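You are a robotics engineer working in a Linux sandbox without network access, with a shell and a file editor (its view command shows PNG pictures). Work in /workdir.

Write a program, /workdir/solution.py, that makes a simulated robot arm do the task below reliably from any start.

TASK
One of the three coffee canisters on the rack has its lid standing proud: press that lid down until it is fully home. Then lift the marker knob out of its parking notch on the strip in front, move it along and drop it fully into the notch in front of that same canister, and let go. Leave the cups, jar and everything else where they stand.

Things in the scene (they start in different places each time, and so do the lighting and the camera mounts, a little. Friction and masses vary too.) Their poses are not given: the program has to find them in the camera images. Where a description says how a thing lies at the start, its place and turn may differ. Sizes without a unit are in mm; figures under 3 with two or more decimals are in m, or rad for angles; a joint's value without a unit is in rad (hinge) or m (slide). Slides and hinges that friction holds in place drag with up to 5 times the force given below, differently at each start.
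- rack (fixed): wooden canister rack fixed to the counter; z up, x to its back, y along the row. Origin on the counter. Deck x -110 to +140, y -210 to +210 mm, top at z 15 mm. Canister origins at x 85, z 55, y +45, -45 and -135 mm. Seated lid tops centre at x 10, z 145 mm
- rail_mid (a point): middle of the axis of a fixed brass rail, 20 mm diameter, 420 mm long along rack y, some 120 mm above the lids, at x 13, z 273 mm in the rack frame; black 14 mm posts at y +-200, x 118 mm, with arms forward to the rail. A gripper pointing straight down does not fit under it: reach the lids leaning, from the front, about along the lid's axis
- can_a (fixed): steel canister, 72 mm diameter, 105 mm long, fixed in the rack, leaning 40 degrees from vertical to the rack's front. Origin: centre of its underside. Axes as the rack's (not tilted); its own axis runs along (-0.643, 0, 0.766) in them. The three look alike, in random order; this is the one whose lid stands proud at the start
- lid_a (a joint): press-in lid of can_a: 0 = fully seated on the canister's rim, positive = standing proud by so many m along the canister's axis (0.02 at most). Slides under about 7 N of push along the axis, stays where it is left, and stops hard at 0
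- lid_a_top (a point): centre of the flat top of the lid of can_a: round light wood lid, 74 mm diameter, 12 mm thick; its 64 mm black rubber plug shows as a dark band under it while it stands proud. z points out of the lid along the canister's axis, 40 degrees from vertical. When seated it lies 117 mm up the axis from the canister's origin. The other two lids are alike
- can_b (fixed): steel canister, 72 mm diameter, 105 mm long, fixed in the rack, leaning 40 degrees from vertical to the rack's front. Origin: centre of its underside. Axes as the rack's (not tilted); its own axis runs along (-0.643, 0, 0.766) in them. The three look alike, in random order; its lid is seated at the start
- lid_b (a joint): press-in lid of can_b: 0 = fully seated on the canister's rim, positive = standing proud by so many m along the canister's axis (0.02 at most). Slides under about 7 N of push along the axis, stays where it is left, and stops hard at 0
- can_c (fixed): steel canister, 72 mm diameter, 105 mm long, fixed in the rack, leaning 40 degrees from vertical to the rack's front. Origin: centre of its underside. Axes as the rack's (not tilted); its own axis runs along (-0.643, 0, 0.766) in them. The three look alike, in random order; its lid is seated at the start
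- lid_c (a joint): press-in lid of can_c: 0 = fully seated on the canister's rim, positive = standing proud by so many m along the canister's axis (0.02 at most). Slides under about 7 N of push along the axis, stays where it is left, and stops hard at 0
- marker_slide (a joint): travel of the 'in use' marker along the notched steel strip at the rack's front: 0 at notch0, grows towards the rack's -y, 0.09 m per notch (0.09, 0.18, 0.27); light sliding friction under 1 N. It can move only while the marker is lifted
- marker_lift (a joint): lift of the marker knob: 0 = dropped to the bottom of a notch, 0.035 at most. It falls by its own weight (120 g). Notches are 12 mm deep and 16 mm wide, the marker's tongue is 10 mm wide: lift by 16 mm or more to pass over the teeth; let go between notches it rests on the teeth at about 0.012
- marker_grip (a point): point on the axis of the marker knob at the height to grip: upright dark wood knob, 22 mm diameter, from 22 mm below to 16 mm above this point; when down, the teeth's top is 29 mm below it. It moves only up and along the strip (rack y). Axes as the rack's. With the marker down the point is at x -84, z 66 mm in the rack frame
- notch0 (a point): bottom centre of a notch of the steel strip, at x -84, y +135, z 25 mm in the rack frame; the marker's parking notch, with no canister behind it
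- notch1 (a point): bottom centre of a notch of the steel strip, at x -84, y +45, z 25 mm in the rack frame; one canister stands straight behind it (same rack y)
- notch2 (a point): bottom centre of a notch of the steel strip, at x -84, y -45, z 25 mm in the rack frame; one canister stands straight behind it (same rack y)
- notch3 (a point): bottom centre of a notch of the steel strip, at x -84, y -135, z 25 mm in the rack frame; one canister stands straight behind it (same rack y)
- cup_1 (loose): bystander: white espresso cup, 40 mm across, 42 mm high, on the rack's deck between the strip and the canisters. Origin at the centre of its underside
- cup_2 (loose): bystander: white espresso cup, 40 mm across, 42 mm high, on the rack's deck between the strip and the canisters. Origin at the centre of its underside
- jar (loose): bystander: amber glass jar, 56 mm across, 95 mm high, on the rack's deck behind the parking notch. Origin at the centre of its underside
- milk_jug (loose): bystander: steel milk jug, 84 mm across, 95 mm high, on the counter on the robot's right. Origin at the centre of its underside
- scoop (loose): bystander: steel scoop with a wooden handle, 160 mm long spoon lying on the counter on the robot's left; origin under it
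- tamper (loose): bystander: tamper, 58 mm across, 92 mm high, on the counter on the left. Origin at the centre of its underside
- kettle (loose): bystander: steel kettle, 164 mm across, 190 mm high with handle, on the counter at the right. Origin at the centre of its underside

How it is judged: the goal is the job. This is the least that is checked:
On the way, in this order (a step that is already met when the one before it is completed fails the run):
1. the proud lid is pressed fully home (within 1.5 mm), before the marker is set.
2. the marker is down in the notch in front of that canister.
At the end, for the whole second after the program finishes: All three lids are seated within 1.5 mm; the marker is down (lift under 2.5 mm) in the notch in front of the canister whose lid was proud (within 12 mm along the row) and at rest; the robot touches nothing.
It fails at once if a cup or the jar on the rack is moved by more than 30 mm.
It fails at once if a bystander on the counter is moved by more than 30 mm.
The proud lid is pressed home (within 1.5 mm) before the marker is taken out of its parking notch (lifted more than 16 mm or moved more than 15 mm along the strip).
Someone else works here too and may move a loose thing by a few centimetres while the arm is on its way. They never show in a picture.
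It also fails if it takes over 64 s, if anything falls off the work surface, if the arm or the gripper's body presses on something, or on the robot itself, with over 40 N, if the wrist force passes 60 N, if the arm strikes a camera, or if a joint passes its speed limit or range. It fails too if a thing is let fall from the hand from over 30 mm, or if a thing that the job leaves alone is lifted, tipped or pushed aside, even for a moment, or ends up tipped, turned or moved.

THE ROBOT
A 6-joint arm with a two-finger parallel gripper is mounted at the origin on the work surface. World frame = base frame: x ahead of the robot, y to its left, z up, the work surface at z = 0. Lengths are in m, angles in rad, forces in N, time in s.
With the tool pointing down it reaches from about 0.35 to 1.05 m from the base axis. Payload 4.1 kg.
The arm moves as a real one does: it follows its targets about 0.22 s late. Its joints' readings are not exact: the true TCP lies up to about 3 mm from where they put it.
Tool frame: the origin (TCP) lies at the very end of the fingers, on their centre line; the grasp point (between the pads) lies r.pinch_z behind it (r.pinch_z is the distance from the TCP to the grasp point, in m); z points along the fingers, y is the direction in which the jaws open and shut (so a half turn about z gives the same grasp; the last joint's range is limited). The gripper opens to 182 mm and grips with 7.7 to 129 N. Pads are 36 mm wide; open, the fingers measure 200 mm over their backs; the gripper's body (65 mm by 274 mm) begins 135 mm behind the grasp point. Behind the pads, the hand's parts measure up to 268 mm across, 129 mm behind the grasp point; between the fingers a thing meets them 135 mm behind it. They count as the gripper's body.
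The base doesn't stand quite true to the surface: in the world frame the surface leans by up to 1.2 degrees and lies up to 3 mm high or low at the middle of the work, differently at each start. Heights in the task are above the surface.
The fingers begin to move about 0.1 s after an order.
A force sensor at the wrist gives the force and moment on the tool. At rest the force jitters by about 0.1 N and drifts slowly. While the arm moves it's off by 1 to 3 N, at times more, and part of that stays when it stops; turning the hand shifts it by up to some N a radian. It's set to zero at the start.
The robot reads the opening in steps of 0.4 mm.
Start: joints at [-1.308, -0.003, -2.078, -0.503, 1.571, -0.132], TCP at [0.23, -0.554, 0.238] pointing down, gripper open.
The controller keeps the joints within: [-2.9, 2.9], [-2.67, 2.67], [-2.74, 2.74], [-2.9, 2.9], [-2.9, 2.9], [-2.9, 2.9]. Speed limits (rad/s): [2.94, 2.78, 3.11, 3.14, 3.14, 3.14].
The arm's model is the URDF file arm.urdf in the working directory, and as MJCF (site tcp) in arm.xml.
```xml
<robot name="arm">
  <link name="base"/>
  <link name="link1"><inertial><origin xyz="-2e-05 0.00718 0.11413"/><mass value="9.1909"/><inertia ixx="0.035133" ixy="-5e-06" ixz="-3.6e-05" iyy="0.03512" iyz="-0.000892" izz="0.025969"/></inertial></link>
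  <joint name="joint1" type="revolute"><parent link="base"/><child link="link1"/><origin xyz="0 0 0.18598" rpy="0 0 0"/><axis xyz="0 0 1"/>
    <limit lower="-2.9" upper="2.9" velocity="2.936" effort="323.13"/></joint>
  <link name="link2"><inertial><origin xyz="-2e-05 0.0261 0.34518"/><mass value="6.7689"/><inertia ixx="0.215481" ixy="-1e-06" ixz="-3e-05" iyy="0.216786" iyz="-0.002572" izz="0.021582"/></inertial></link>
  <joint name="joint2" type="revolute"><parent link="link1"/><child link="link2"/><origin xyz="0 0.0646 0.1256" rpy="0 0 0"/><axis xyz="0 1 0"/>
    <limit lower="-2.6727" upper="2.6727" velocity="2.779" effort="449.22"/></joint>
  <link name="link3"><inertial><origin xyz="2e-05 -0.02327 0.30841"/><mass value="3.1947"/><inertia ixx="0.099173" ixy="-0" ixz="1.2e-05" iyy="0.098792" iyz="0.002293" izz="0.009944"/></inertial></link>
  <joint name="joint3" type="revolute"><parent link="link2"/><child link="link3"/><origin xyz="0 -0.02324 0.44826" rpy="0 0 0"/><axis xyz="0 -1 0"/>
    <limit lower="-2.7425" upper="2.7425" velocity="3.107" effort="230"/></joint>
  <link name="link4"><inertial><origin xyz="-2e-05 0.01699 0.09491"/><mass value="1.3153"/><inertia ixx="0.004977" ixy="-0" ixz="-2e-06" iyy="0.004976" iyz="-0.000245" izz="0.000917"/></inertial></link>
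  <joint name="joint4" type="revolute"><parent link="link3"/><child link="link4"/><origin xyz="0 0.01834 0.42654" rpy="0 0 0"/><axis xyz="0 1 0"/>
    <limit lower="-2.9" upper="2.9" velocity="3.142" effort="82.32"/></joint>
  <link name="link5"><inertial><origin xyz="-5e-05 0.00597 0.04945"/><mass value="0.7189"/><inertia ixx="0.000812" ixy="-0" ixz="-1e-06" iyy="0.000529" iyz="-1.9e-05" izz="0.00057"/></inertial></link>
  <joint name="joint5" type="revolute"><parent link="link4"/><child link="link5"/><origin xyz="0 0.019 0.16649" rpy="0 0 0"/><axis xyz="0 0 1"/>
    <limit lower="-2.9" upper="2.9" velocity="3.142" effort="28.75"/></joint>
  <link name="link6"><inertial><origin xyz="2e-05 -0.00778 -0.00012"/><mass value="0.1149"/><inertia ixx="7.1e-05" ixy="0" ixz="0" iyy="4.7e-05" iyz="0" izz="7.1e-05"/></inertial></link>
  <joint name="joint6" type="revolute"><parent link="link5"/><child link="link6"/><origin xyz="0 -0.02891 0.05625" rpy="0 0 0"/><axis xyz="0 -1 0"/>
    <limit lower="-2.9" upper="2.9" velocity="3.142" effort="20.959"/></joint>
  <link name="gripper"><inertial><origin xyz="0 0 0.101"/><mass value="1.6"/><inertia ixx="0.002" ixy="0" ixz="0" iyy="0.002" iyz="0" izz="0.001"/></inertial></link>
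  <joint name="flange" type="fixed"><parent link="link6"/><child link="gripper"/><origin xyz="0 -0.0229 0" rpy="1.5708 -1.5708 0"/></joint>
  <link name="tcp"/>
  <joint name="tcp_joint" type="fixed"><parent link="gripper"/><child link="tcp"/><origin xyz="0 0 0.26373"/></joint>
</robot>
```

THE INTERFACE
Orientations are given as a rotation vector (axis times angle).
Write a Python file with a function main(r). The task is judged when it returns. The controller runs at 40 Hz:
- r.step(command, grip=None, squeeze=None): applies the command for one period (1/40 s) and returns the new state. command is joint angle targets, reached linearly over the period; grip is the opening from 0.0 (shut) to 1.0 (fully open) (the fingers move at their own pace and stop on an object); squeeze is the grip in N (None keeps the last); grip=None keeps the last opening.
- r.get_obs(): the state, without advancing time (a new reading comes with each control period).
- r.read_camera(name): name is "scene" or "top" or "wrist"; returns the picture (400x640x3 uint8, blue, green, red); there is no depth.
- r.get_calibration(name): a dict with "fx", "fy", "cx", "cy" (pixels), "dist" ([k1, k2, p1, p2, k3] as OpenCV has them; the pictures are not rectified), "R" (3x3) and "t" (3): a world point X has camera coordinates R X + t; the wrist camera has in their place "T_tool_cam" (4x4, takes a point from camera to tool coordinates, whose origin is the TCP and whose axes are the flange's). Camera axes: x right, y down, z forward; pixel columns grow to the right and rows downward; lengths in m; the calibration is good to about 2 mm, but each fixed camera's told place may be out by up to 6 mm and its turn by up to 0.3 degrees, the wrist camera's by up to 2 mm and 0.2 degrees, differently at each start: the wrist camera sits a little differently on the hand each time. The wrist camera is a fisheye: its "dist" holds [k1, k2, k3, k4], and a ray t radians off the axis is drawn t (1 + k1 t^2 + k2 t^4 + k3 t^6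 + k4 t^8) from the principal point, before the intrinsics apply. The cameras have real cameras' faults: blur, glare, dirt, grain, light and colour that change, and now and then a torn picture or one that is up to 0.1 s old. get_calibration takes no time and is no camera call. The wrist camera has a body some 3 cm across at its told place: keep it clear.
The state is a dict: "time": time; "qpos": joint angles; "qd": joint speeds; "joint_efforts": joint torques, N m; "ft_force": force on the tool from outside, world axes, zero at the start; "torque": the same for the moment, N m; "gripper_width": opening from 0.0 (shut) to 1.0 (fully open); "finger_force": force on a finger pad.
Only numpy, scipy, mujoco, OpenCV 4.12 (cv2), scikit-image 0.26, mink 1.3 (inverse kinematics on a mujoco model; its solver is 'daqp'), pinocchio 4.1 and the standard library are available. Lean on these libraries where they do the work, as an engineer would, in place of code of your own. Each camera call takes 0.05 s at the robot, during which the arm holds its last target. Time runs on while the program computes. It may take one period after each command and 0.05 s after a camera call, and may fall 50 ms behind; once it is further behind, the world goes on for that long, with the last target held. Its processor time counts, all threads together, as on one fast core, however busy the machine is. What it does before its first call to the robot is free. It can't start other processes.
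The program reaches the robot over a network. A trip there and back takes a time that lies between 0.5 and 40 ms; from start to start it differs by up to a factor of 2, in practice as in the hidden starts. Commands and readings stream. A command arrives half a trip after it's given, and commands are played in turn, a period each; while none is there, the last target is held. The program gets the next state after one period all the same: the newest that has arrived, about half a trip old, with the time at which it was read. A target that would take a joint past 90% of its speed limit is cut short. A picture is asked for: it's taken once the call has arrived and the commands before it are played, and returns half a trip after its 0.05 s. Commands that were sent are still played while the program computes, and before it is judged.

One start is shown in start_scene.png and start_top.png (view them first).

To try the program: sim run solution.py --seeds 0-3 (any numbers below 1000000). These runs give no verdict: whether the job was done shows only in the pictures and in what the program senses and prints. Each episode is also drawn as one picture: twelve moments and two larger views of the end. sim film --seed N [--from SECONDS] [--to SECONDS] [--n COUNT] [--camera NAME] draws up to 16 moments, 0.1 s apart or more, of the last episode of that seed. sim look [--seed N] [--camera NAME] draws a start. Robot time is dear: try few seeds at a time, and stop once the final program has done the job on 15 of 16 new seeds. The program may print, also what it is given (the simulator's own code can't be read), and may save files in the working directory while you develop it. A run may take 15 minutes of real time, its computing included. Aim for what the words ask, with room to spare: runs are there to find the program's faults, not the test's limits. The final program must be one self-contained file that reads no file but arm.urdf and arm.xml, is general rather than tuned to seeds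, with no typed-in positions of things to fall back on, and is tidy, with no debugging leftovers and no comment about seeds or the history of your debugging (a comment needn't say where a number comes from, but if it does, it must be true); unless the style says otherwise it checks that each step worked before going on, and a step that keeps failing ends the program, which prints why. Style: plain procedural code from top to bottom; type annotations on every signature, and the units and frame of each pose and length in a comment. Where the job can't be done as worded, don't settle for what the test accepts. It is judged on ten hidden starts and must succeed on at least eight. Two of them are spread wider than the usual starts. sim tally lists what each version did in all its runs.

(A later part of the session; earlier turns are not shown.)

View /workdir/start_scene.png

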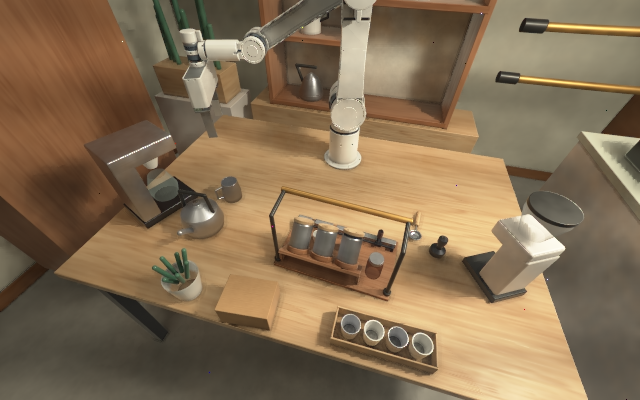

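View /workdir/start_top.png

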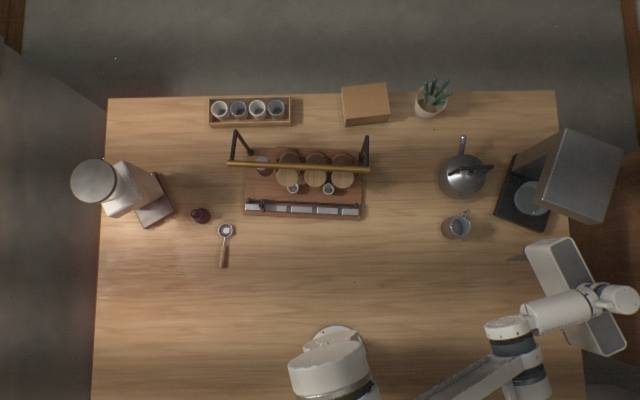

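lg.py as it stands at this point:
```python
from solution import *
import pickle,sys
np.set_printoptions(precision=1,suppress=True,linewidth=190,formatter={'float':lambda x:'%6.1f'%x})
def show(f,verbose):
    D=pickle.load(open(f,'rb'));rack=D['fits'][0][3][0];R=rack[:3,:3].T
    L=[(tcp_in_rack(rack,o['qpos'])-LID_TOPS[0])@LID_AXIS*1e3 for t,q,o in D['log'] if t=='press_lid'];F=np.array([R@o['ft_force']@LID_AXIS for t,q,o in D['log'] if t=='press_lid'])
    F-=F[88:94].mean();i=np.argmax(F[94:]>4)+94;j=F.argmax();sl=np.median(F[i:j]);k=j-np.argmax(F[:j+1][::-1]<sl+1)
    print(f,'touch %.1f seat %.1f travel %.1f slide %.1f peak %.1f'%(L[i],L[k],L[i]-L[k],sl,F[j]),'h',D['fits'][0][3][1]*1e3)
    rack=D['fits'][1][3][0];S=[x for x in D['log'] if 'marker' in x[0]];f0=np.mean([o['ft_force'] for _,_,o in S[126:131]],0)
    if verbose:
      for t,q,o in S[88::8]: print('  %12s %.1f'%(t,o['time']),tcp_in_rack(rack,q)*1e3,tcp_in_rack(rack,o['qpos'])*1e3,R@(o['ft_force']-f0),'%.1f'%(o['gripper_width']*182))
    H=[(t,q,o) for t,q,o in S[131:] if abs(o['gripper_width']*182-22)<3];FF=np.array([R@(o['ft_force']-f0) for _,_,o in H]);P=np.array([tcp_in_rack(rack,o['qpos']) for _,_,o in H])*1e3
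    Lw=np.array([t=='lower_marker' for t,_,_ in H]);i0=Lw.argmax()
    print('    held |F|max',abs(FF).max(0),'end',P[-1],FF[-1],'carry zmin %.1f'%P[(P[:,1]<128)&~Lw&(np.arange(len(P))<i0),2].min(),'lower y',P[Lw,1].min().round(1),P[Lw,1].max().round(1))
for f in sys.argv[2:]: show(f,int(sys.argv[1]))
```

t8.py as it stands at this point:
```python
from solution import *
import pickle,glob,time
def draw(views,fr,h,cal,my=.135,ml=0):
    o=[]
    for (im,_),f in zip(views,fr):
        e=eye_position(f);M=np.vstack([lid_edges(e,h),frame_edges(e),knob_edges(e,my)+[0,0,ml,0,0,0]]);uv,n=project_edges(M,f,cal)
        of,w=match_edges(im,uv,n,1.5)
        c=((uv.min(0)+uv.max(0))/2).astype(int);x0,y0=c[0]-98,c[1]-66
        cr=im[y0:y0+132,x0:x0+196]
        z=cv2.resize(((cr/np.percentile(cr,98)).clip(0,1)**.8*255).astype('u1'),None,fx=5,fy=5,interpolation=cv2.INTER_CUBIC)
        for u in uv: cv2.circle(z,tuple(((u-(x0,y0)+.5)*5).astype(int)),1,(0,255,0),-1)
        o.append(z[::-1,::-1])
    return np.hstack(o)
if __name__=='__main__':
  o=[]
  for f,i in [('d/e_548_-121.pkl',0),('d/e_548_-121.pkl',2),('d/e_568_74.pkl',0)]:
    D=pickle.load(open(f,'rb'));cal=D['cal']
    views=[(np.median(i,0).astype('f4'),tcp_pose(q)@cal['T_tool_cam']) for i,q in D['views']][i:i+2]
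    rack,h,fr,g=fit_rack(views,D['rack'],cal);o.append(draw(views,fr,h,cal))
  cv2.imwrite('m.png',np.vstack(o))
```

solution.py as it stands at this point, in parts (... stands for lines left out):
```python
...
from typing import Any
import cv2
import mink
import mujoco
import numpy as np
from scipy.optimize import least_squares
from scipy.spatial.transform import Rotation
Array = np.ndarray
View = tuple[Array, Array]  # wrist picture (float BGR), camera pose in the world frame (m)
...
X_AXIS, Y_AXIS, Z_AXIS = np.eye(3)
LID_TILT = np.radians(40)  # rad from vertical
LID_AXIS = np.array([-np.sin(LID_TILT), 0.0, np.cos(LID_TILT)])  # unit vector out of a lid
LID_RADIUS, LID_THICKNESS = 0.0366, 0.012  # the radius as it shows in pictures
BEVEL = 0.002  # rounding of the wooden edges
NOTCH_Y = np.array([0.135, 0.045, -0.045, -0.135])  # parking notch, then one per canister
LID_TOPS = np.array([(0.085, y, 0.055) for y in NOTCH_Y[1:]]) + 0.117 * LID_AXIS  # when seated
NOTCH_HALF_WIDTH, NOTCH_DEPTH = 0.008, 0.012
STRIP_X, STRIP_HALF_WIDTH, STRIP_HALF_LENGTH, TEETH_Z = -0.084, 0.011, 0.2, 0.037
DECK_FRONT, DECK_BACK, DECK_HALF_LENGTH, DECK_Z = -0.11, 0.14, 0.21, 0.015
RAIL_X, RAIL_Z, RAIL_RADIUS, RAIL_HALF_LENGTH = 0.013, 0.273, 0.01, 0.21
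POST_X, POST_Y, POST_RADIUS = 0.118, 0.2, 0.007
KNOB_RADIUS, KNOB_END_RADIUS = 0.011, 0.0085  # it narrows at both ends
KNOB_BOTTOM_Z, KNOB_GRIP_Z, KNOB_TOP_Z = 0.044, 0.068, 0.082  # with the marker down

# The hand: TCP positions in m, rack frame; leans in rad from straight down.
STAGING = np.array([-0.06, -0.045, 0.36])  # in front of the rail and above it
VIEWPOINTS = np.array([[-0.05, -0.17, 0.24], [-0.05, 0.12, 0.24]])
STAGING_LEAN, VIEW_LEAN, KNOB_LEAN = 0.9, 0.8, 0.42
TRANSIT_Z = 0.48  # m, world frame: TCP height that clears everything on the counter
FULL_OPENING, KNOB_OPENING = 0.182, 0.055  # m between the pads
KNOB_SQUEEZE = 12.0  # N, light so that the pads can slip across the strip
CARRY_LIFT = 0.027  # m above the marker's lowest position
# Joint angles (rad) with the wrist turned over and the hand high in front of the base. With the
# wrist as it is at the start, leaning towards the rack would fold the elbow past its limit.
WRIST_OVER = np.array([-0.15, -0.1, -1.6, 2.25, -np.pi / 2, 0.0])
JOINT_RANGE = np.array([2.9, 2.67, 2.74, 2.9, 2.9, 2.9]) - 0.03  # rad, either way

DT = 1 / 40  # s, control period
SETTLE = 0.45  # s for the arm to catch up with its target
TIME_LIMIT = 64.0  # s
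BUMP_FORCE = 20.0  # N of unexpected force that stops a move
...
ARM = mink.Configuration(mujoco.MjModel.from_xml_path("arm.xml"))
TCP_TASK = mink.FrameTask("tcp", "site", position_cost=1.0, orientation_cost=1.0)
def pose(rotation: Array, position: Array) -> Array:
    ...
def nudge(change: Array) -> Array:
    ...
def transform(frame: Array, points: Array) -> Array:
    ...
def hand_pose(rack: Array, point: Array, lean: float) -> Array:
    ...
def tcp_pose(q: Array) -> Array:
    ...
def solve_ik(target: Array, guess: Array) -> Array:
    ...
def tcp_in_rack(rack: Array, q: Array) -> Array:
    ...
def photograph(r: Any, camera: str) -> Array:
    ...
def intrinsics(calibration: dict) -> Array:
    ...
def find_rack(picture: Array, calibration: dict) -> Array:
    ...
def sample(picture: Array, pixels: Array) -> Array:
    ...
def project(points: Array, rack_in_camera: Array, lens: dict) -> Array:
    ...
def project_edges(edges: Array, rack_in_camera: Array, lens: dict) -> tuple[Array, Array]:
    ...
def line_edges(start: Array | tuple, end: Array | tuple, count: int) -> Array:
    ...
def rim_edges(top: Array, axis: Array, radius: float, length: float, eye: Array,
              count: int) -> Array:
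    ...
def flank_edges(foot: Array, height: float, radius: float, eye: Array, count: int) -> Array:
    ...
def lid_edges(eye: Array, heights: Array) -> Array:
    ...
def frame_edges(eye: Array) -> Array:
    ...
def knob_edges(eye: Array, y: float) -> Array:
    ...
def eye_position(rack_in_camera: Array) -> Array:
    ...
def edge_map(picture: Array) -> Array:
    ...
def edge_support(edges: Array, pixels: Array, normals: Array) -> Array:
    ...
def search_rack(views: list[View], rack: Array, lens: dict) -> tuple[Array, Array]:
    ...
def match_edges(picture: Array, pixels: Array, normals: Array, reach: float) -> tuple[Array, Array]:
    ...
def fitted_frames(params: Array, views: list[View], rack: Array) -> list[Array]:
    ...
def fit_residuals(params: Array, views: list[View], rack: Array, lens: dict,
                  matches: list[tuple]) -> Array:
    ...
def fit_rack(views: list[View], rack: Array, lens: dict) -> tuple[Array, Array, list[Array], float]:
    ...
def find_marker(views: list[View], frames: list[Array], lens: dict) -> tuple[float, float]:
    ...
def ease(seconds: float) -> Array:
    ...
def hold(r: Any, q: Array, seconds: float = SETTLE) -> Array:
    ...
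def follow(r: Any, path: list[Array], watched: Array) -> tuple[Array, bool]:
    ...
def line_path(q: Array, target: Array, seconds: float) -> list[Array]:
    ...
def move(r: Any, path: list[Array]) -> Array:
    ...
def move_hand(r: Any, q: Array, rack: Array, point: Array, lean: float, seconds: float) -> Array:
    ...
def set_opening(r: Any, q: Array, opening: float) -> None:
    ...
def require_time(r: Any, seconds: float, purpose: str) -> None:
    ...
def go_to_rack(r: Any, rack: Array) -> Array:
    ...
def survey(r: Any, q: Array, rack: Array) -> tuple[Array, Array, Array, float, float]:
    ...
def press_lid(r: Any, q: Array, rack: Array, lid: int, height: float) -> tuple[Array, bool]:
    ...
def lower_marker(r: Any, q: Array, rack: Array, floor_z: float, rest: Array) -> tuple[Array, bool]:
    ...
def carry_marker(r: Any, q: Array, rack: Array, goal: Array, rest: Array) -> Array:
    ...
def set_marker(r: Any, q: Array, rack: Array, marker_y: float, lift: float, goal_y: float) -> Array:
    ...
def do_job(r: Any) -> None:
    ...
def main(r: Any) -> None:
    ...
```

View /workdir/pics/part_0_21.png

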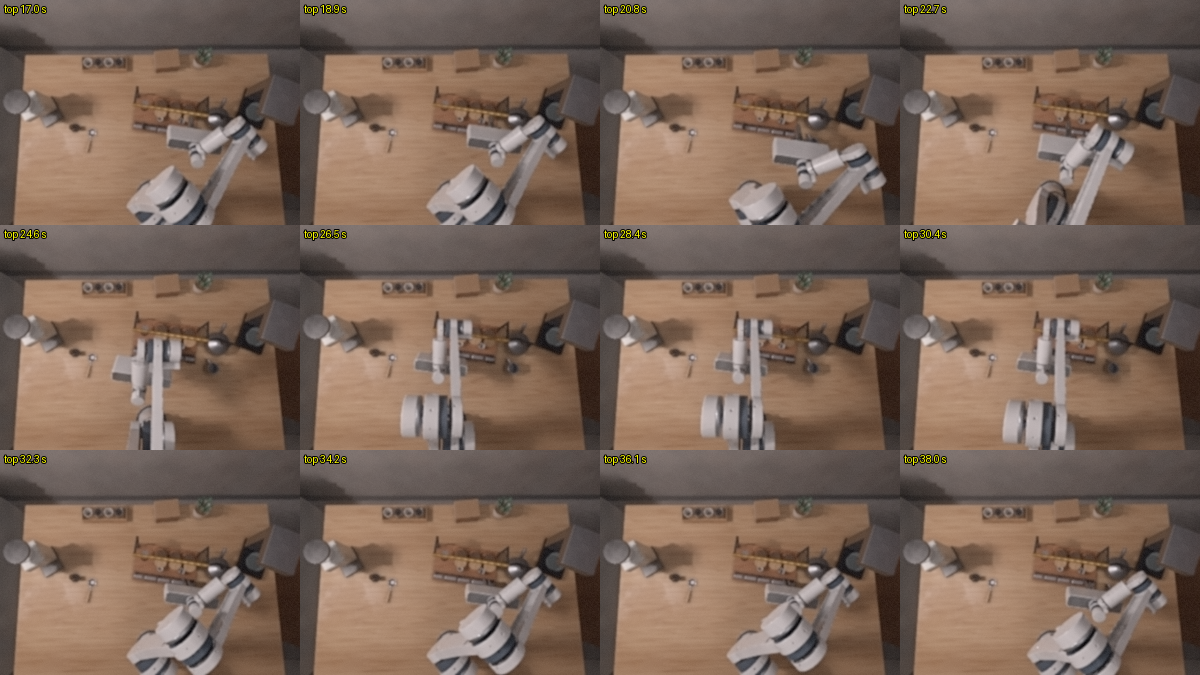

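```bash
cd /workdir; sed -i 's/CARRY_LIFT = 0.027/CARRY_LIFT = 0.025/; s/KNOB_SQUEEZE = 12.0/KNOB_SQUEEZE = 10.0/' solution.py; mv d/r_* old/
cat > f1.py <<'E'
_pl=press_lid;_cm=carry_marker;_n=[0]
def press_lid(*a):
    q,h=_pl(*a);_n[0]+=1;return q,h and _n[0]>1
def carry_marker(r,q,rack,goal,rest): return _cm(r,q,rack,goal+(0,-.005,0),rest)
E
cat > f2.py <<'E'
_cm=carry_marker;_n=[0]
def carry_marker(r,q,rack,goal,rest):
    _n[0]+=1
    return _cm(r,q,rack,goal+((0,.03,.012) if _n[0]==1 else (0,0,0)),rest)
E
cat solution.py f1.py wrap.py > dev1.py; cat solution.py f2.py wrap.py > dev2.py; sim run dev1.py --seeds 35; sim run dev2.py --seeds 15
```

```text
seed 35: ran (62.23 s, 2.05 s of it while the program computed)
  peaks (forces smoothed over 0.04 s; joint_speed as a share of its limit): {'wrist_N': 45.72, 'joint_speed': 0.66}
  printed:
       fit [578.4  81.6  -0.6] [ 8.  -0.4  0.4] 0.76 10.2
    Lids stand [ 8.  -0.4  0.4] mm proud.
    Pressed lid 1: 23 N at +2.3 mm from the seat as seen.
       fit [578.6  81.6  -0.6] [ 0.2 -0.   0. ] 0.79 22.8
    Lids stand [ 0.2 -0.   0. ] mm proud.
    Pressed lid 1: 42 N at +2.2 mm from the seat as seen.
       fit [ 5.785e+02  8.170e+01 -5.000e-01] [0.1 0.  0. ] 0.78 33.3
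    Lids stand [0.1 0.  0. ] mm proud.
    The marker landed on a tooth.
    The marker landed on a tooth.
    The marker landed on a tooth.
       fit [ 5.781e+02  8.160e+01 -4.000e-01] [ 0.4 -0.1  0.2] 0.75 60.7
    Marker seen -6.0 mm from its notch, 7 mm up.
    Stopped: no time is left to set the marker.
    d/r_576_78.pkl
seed 35 drawn, picture: /workdir/pics/film_12_35.png
1 run
seed 15: ran (58.22 s, 2.12 s of it while the program computed)
  peaks (forces smoothed over 0.04 s; joint_speed as a share of its limit): {'wrist_N': 30.0, 'joint_speed': 0.66}
  printed:
       fit [585.4 126.1  -1.2] [-0.2  8.   0.3] 0.76 10.2
    Lids stand [-0.2  8.   0.3] mm proud.
    Pressed lid 2: 24 N at +0.0 mm from the seat as seen.
       fit [586.1 126.   -1.1] [-0.1  0.8  0.1] 0.77 23.3
    Lids stand [-0.1  0.8  0.1] mm proud.
       fit [586.1 126.2  -0.9] [-0.1  0.6  0.2] 0.78 40.0
    Marker seen +27.0 mm from its notch, 11 mm up.
       fit [586. 126.  -1.] [-0.4  0.9  0.4] 0.79 56.7
    Marker seen -3.0 mm from its notch, 0 mm up.
    Done: lid 2 is home and the marker is in notch 2.
    d/r_584_134.pkl
seed 15 drawn, picture: /workdir/pics/film_13_15.png
1 run
```

```bash
cd /workdir; python3 lg.py 1 d/r_576* | cut -c1-120 | tail -n +12; python3 lg.py 0 d/r_584*;  cat > t11.py <<'E'
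from t8 import *
o=[]
for f,i in [('d/r_576_78.pkl',3),('d/r_584_134.pkl',2),('d/r_584_134.pkl',3)]:
    v,rk,l,x=pickle.load(open(f,'rb'))['fits'][i];v=[(a.astype('f4'),b) for a,b in v];o.append(draw(v,x[2],x[1],l,*find_marker(v,x[2],l)))
cv2.imwrite('m.png',np.vstack(o))
E
python3 t11.py
```

View /workdir/m.png

```text
    set_marker 37.7 [ -79.3  133.5   61.0] [ -80.4  133.5   57.7] [  -4.3   -1.3   -1.2] 21.5
    set_marker 37.9 [ -79.3  133.5   69.0] [ -80.4  133.5   60.2] [  -4.7   -2.1   -1.8] 21.5
    set_marker 38.1 [ -79.3  133.5   77.8] [ -80.3  133.5   67.1] [  -5.1   -1.9   -1.2] 21.5
    set_marker 38.3 [ -79.3  133.5   82.3] [ -80.1  133.5   75.4] [  -4.6   -2.0   -1.3] 21.5
    set_marker 38.5 [ -79.3  133.5   82.7] [ -80.0  133.6   80.8] [  -5.1   -1.5   -1.5] 21.5
    set_marker 38.7 [ -79.3  133.5   82.7] [ -80.0  133.6   82.4] [  -4.6   -1.9   -1.4] 21.5
    set_marker 38.9 [ -79.3  133.5   82.7] [ -80.0  133.6   82.6] [  -4.4   -1.9   -1.4] 21.5
    set_marker 39.1 [ -79.3  131.6   82.7] [ -80.0  133.6   82.7] [  -4.8   -2.1   -1.5] 21.5
    set_marker 39.3 [ -79.3  123.1   82.7] [ -79.6  132.8   83.0] [ -10.7    2.7   -1.4] 21.9
    set_marker 39.5 [ -79.3  107.2   82.7] [ -77.8  126.4   84.7] [ -20.0    2.5   -0.9] 21.9
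    set_marker 39.7 [ -79.3   86.7   82.7] [ -78.0  112.3   85.7] [ -12.2    2.6   -0.8] 21.9
    set_marker 39.9 [ -79.2   66.3   82.7] [ -78.1   93.1   86.2] [ -10.7    2.3   -1.1] 21.9
    set_marker 40.1 [ -79.2   50.4   82.7] [ -78.0   72.6   86.2] [ -11.0    2.7   -0.7] 21.9
    set_marker 40.3 [ -79.2   41.9   82.7] [ -78.0   55.4   86.2] [ -10.7    1.7   -0.7] 21.9
    set_marker 40.5 [ -79.2   40.0   82.7] [ -78.0   44.7   86.1] [ -10.6    2.0   -1.0] 21.9
    set_marker 40.7 [ -79.2   40.0   82.7] [ -78.0   40.8   86.1] [ -10.8    2.4   -1.6] 21.9
    set_marker 40.9 [ -79.2   40.0   82.7] [ -78.0   40.1   86.1] [ -10.2    2.1   -1.4] 21.9
  lower_marker 41.1 [ -79.2   40.0   81.4] [ -78.0   40.0   86.1] [  -9.9    2.0   -1.2] 21.9
  lower_marker 41.3 [ -79.2   40.0   79.4] [ -77.9   40.0   85.8] [ -11.9    2.5   -1.2] 21.9
  lower_marker 41.5 [ -79.2   40.0   77.4] [ -77.8   39.9   85.1] [ -13.6    2.4   -0.8] 21.9
  lower_marker 41.7 [ -79.2   40.0   75.4] [ -77.6   39.9   84.3] [ -15.3    2.8   -0.8] 21.9
  lower_marker 41.9 [ -79.2   40.0   73.4] [ -77.6   39.9   83.1] [ -16.7    2.2   -0.8] 21.9
  lower_marker 42.1 [ -79.2   40.0   71.4] [ -77.7   39.9   81.0] [ -16.8    2.4   -0.8] 21.9
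  lower_marker 42.3 [ -79.2   40.0   69.4] [ -77.7   39.9   79.0] [ -16.6    2.4   -0.7] 21.9
  lower_marker 42.5 [ -79.2   40.0   67.4] [ -77.8   39.9   76.9] [ -17.4    2.1   -0.7] 21.9
  lower_marker 42.7 [ -79.3   40.0   65.4] [ -77.8   39.9   74.9] [ -17.1    2.0   -0.8] 21.9
  lower_marker 42.9 [ -79.3   40.0   63.4] [ -77.8   39.9   72.9] [ -17.9    2.3   -0.8] 21.9
  lower_marker 43.1 [ -79.3   40.0   61.4] [ -77.9   39.9   70.9] [ -17.8    2.2   -0.5] 21.9
  lower_marker 43.3 [ -79.3   40.0   59.4] [ -77.9   39.9   68.8] [ -18.4    2.4   -0.6] 21.9
  lower_marker 43.5 [ -79.3   40.0   57.4] [ -78.0   39.9   66.9] [ -18.6    2.4    3.2] 21.9
  lower_marker 43.7 [ -78.0   39.9   66.7] [ -77.8   39.9   66.1] [ -16.9    3.5   10.2] 21.9
    set_marker 43.9 [ -78.0   39.9   66.7] [ -78.3   40.0   66.3] [  -7.3    1.8    6.1] 21.5
    set_marker 44.1 [ -78.0   39.9   68.3] [ -78.4   40.0   66.7] [  -4.7    1.2   -0.6] 21.5
    set_marker 44.3 [ -78.0   39.9   72.4] [ -78.5   40.0   67.9] [  -3.3    0.6   -1.1] 21.5
    set_marker 44.5 [ -78.0   39.9   76.7] [ -78.3   40.0   71.6] [  -4.9    0.6   -1.6] 21.5
    set_marker 44.7 [ -78.0   39.9   79.0] [ -78.2   40.0   75.7] [  -5.8    0.2   -1.0] 21.5
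    set_marker 44.9 [ -78.0   39.9   79.2] [ -78.2   39.9   78.5] [  -5.5   -0.3   -1.3] 21.5
    set_marker 45.1 [ -78.0   39.9   79.2] [ -78.2   40.0   79.3] [  -5.0   -0.1   -1.3] 21.5
    set_marker 45.3 [ -78.0   39.9   79.2] [ -78.2   39.9   79.4] [  -5.3   -0.2   -1.4] 21.5
    set_marker 45.5 [ -78.1   39.6   79.2] [ -78.2   39.9   79.4] [  -5.1   -0.3   -1.3] 21.5
    set_marker 45.7 [ -78.4   38.6   79.2] [ -78.2   39.9   79.5] [  -5.3   -0.3   -1.4] 21.5
    set_marker 45.9 [ -78.8   37.2   79.2] [ -78.0   39.0   79.7] [  -7.8    2.2   -1.2] 21.9
    set_marker 46.1 [ -79.2   36.2   79.2] [ -77.9   37.6   80.1] [  -9.4    2.2   -0.9] 21.9
    set_marker 46.3 [ -79.2   36.0   79.2] [ -77.8   36.5   80.4] [ -10.8    2.5   -1.4] 21.9
    set_marker 46.5 [ -79.2   36.0   79.2] [ -77.7   36.0   80.5] [ -11.9    2.3   -1.1] 21.9
    set_marker 46.7 [ -79.2   36.0   79.2] [ -77.7   35.9   80.5] [ -11.9    2.2   -1.1] 21.9
  lower_marker 46.9 [ -79.2   36.0   77.7] [ -77.7   35.9   80.5] [ -11.9    2.4   -1.0] 21.9
  lower_marker 47.1 [ -79.2   36.0   75.7] [ -77.7   35.9   80.5] [ -11.7    2.3   -0.9] 21.9
  lower_marker 47.3 [ -79.2   36.0   73.7] [ -77.7   35.9   80.5] [ -11.8    2.4   -1.0] 21.9
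  lower_marker 47.5 [ -79.2   36.0   71.7] [ -77.7   35.9   80.5] [ -11.8    2.3   -1.0] 21.9
  lower_marker 47.7 [ -79.2   36.0   69.7] [ -77.2   35.8   79.7] [ -19.3    2.2   -0.7] 21.9
  lower_marker 47.9 [ -79.2   36.0   67.7] [ -77.4   35.8   77.4] [ -17.4    2.0   -0.9] 21.9
  lower_marker 48.1 [ -79.2   36.0   65.7] [ -77.5   35.8   75.4] [ -17.6    2.4   -0.7] 21.9
  lower_marker 48.3 [ -79.2   36.0   63.7] [ -77.5   35.8   73.4] [ -18.3    2.5   -1.0] 21.9
  lower_marker 48.5 [ -79.3   36.0   61.7] [ -77.6   35.8   71.3] [ -18.3    2.5   -0.6] 21.9
  lower_marker 48.7 [ -79.3   36.0   59.7] [ -77.6   35.8   69.3] [ -18.8    2.6   -0.7] 21.9
  lower_marker 48.9 [ -77.7   35.8   68.1] [ -77.3   35.8   67.8] [ -16.2    3.3   13.0] 21.9
  lower_marker 49.1 [ -77.7   35.8   68.1] [ -77.3   35.8   67.7] [ -12.3    3.0   10.4] 21.9
    set_marker 49.3 [ -77.7   35.8   68.6] [ -77.7   35.8   68.0] [  -5.8    1.4   -0.3] 21.5
    set_marker 49.5 [ -77.7   35.8   71.6] [ -77.8   35.8   68.6] [  -3.0    0.8   -1.5] 21.5
    set_marker 49.7 [ -77.6   35.8   76.2] [ -77.7   35.8   71.2] [  -4.3    0.6   -1.6] 21.5
    set_marker 49.9 [ -77.6   35.8   79.8] [ -77.6   35.8   75.3] [  -4.5    0.2   -1.3] 21.5
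    set_marker 50.1 [ -77.6   35.8   80.8] [ -77.6   35.8   78.9] [  -5.2    0.1   -1.3] 21.5
    set_marker 50.3 [ -77.6   35.8   80.8] [ -77.6   35.8   80.4] [  -4.5   -0.0   -1.4] 21.5
    set_marker 50.5 [ -77.6   35.8   80.8] [ -77.6   35.8   80.7] [  -4.1   -0.4   -1.2] 21.5
    set_marker 50.7 [ -77.7   35.9   80.8] [ -77.6   35.8   80.7] [  -4.0   -0.4   -1.1] 21.5
    set_marker 50.9 [ -77.9   37.2   80.8] [ -77.6   35.8   80.8] [  -3.7   -0.5   -1.3] 21.5
    set_marker 51.1 [ -78.4   39.9   80.8] [ -77.5   35.8   81.0] [  -4.9   -0.4   -1.2] 21.5
    set_marker 51.3 [ -78.9   42.5   80.8] [ -77.4   35.7   81.4] [  -6.7   -0.4   -1.0] 21.5
    set_marker 51.5 [ -79.2   43.9   80.8] [ -77.3   37.6   81.8] [  -8.5   -1.7   -1.1] 21.5
    set_marker 51.7 [ -79.2   44.0   80.8] [ -77.3   39.4   82.0] [  -8.6   -1.9   -1.3] 21.5
    set_marker 51.9 [ -79.2   44.0   80.8] [ -77.3   39.8   82.1] [  -8.1   -1.8   -1.4] 21.5
  lower_marker 52.1 [ -79.2   44.0   80.5] [ -77.3   39.8   82.1] [  -8.5   -2.1   -1.6] 21.5
  lower_marker 52.3 [ -79.2   44.0   78.5] [ -77.3   39.9   82.1] [  -8.6   -1.9   -1.3] 21.5
  lower_marker 52.5 [ -79.2   44.0   76.5] [ -77.3   39.9   82.1] [  -8.6   -2.1   -1.4] 21.5
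  lower_marker 52.7 [ -79.2   44.0   74.5] [ -77.3   39.9   82.1] [  -8.4   -1.9   -1.4] 21.5
  lower_marker 52.9 [ -79.2   44.0   72.5] [ -76.7   39.8   81.9] [ -15.3   -0.9   -1.0] 21.5
  lower_marker 53.1 [ -79.2   44.0   70.5] [ -76.6   39.9   80.3] [ -17.4   -0.7   -0.8] 21.5
  lower_marker 53.3 [ -79.2   44.0   68.5] [ -76.7   39.9   78.1] [ -16.8   -0.9   -0.9] 21.5
  lower_marker 53.5 [ -79.2   44.0   66.5] [ -76.8   39.9   76.1] [ -17.2   -0.4   -0.7] 21.5
  lower_marker 53.7 [ -79.3   44.0   64.5] [ -76.8   39.9   74.1] [ -17.1   -0.4   -0.7] 21.5
  lower_marker 53.9 [ -79.3   44.0   62.5] [ -76.9   39.9   72.1] [ -17.1   -0.3   -1.0] 21.5
  lower_marker 54.1 [ -79.3   44.0   60.5] [ -76.9   39.9   70.0] [ -17.1    0.1   -1.3] 21.5
  lower_marker 54.3 [ -79.3   44.0   58.5] [ -77.0   39.9   68.0] [ -17.8    0.3   -0.7] 21.5
  lower_marker 54.5 [ -77.0   39.9   66.4] [ -77.0   39.9   66.2] [ -18.3    1.0    8.0] 21.5
  lower_marker 54.7 [ -77.0   39.9   66.4] [ -76.9   40.0   65.9] [ -16.7    2.4   10.6] 21.5
    set_marker 54.9 [ -77.0   39.9   66.4] [ -77.3   40.0   66.0] [  -7.3    0.8    6.0] 21.5
    set_marker 55.1 [ -77.0   39.9   66.4] [ -77.0   39.9   66.5] [   0.1    0.3   -0.1] 52.1
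    set_marker 55.3 [ -77.0   39.9   66.4] [ -77.0   39.9   66.5] [   0.1    0.1   -0.1] 55.1
    set_marker 55.5 [ -78.6   39.9   72.6] [ -77.0   39.9   66.5] [   0.2    0.3    0.3] 55.1
    set_marker 55.7 [ -84.5   39.9   96.4] [ -78.3   40.2   71.6] [   0.1    0.5   -0.8] 55.1
    set_marker 55.9 [ -90.4   39.9  120.2] [ -83.6   40.8   91.5] [  -0.3    0.4    0.3] 55.1
    set_marker 56.1 [ -91.9   39.9  126.4] [ -87.9   39.7  115.1] [  -0.3    0.5    0.7] 55.1
    set_marker 56.3 [ -91.9   39.9  126.4] [ -90.8   39.6  124.5] [   0.5   -0.1    0.4] 55.1
    held |F|max [  20.9    6.2   13.5] end [ -77.2   40.0   66.0] [   2.8   -0.1   -1.3] carry zmin 84.4 lower y 35.7 40
d/r_584_134.pkl touch 7.3 seat 0.1 travel 7.2 slide 11.3 peak 30.2 h [  -0.2    8.0    0.3]
    held |F|max [  18.6    6.5   21.5] end [ -78.9  -46.0   58.9] [   1.4    0.7    0.2] carry zmin 94.9 lower y -45.9 -16.3
```

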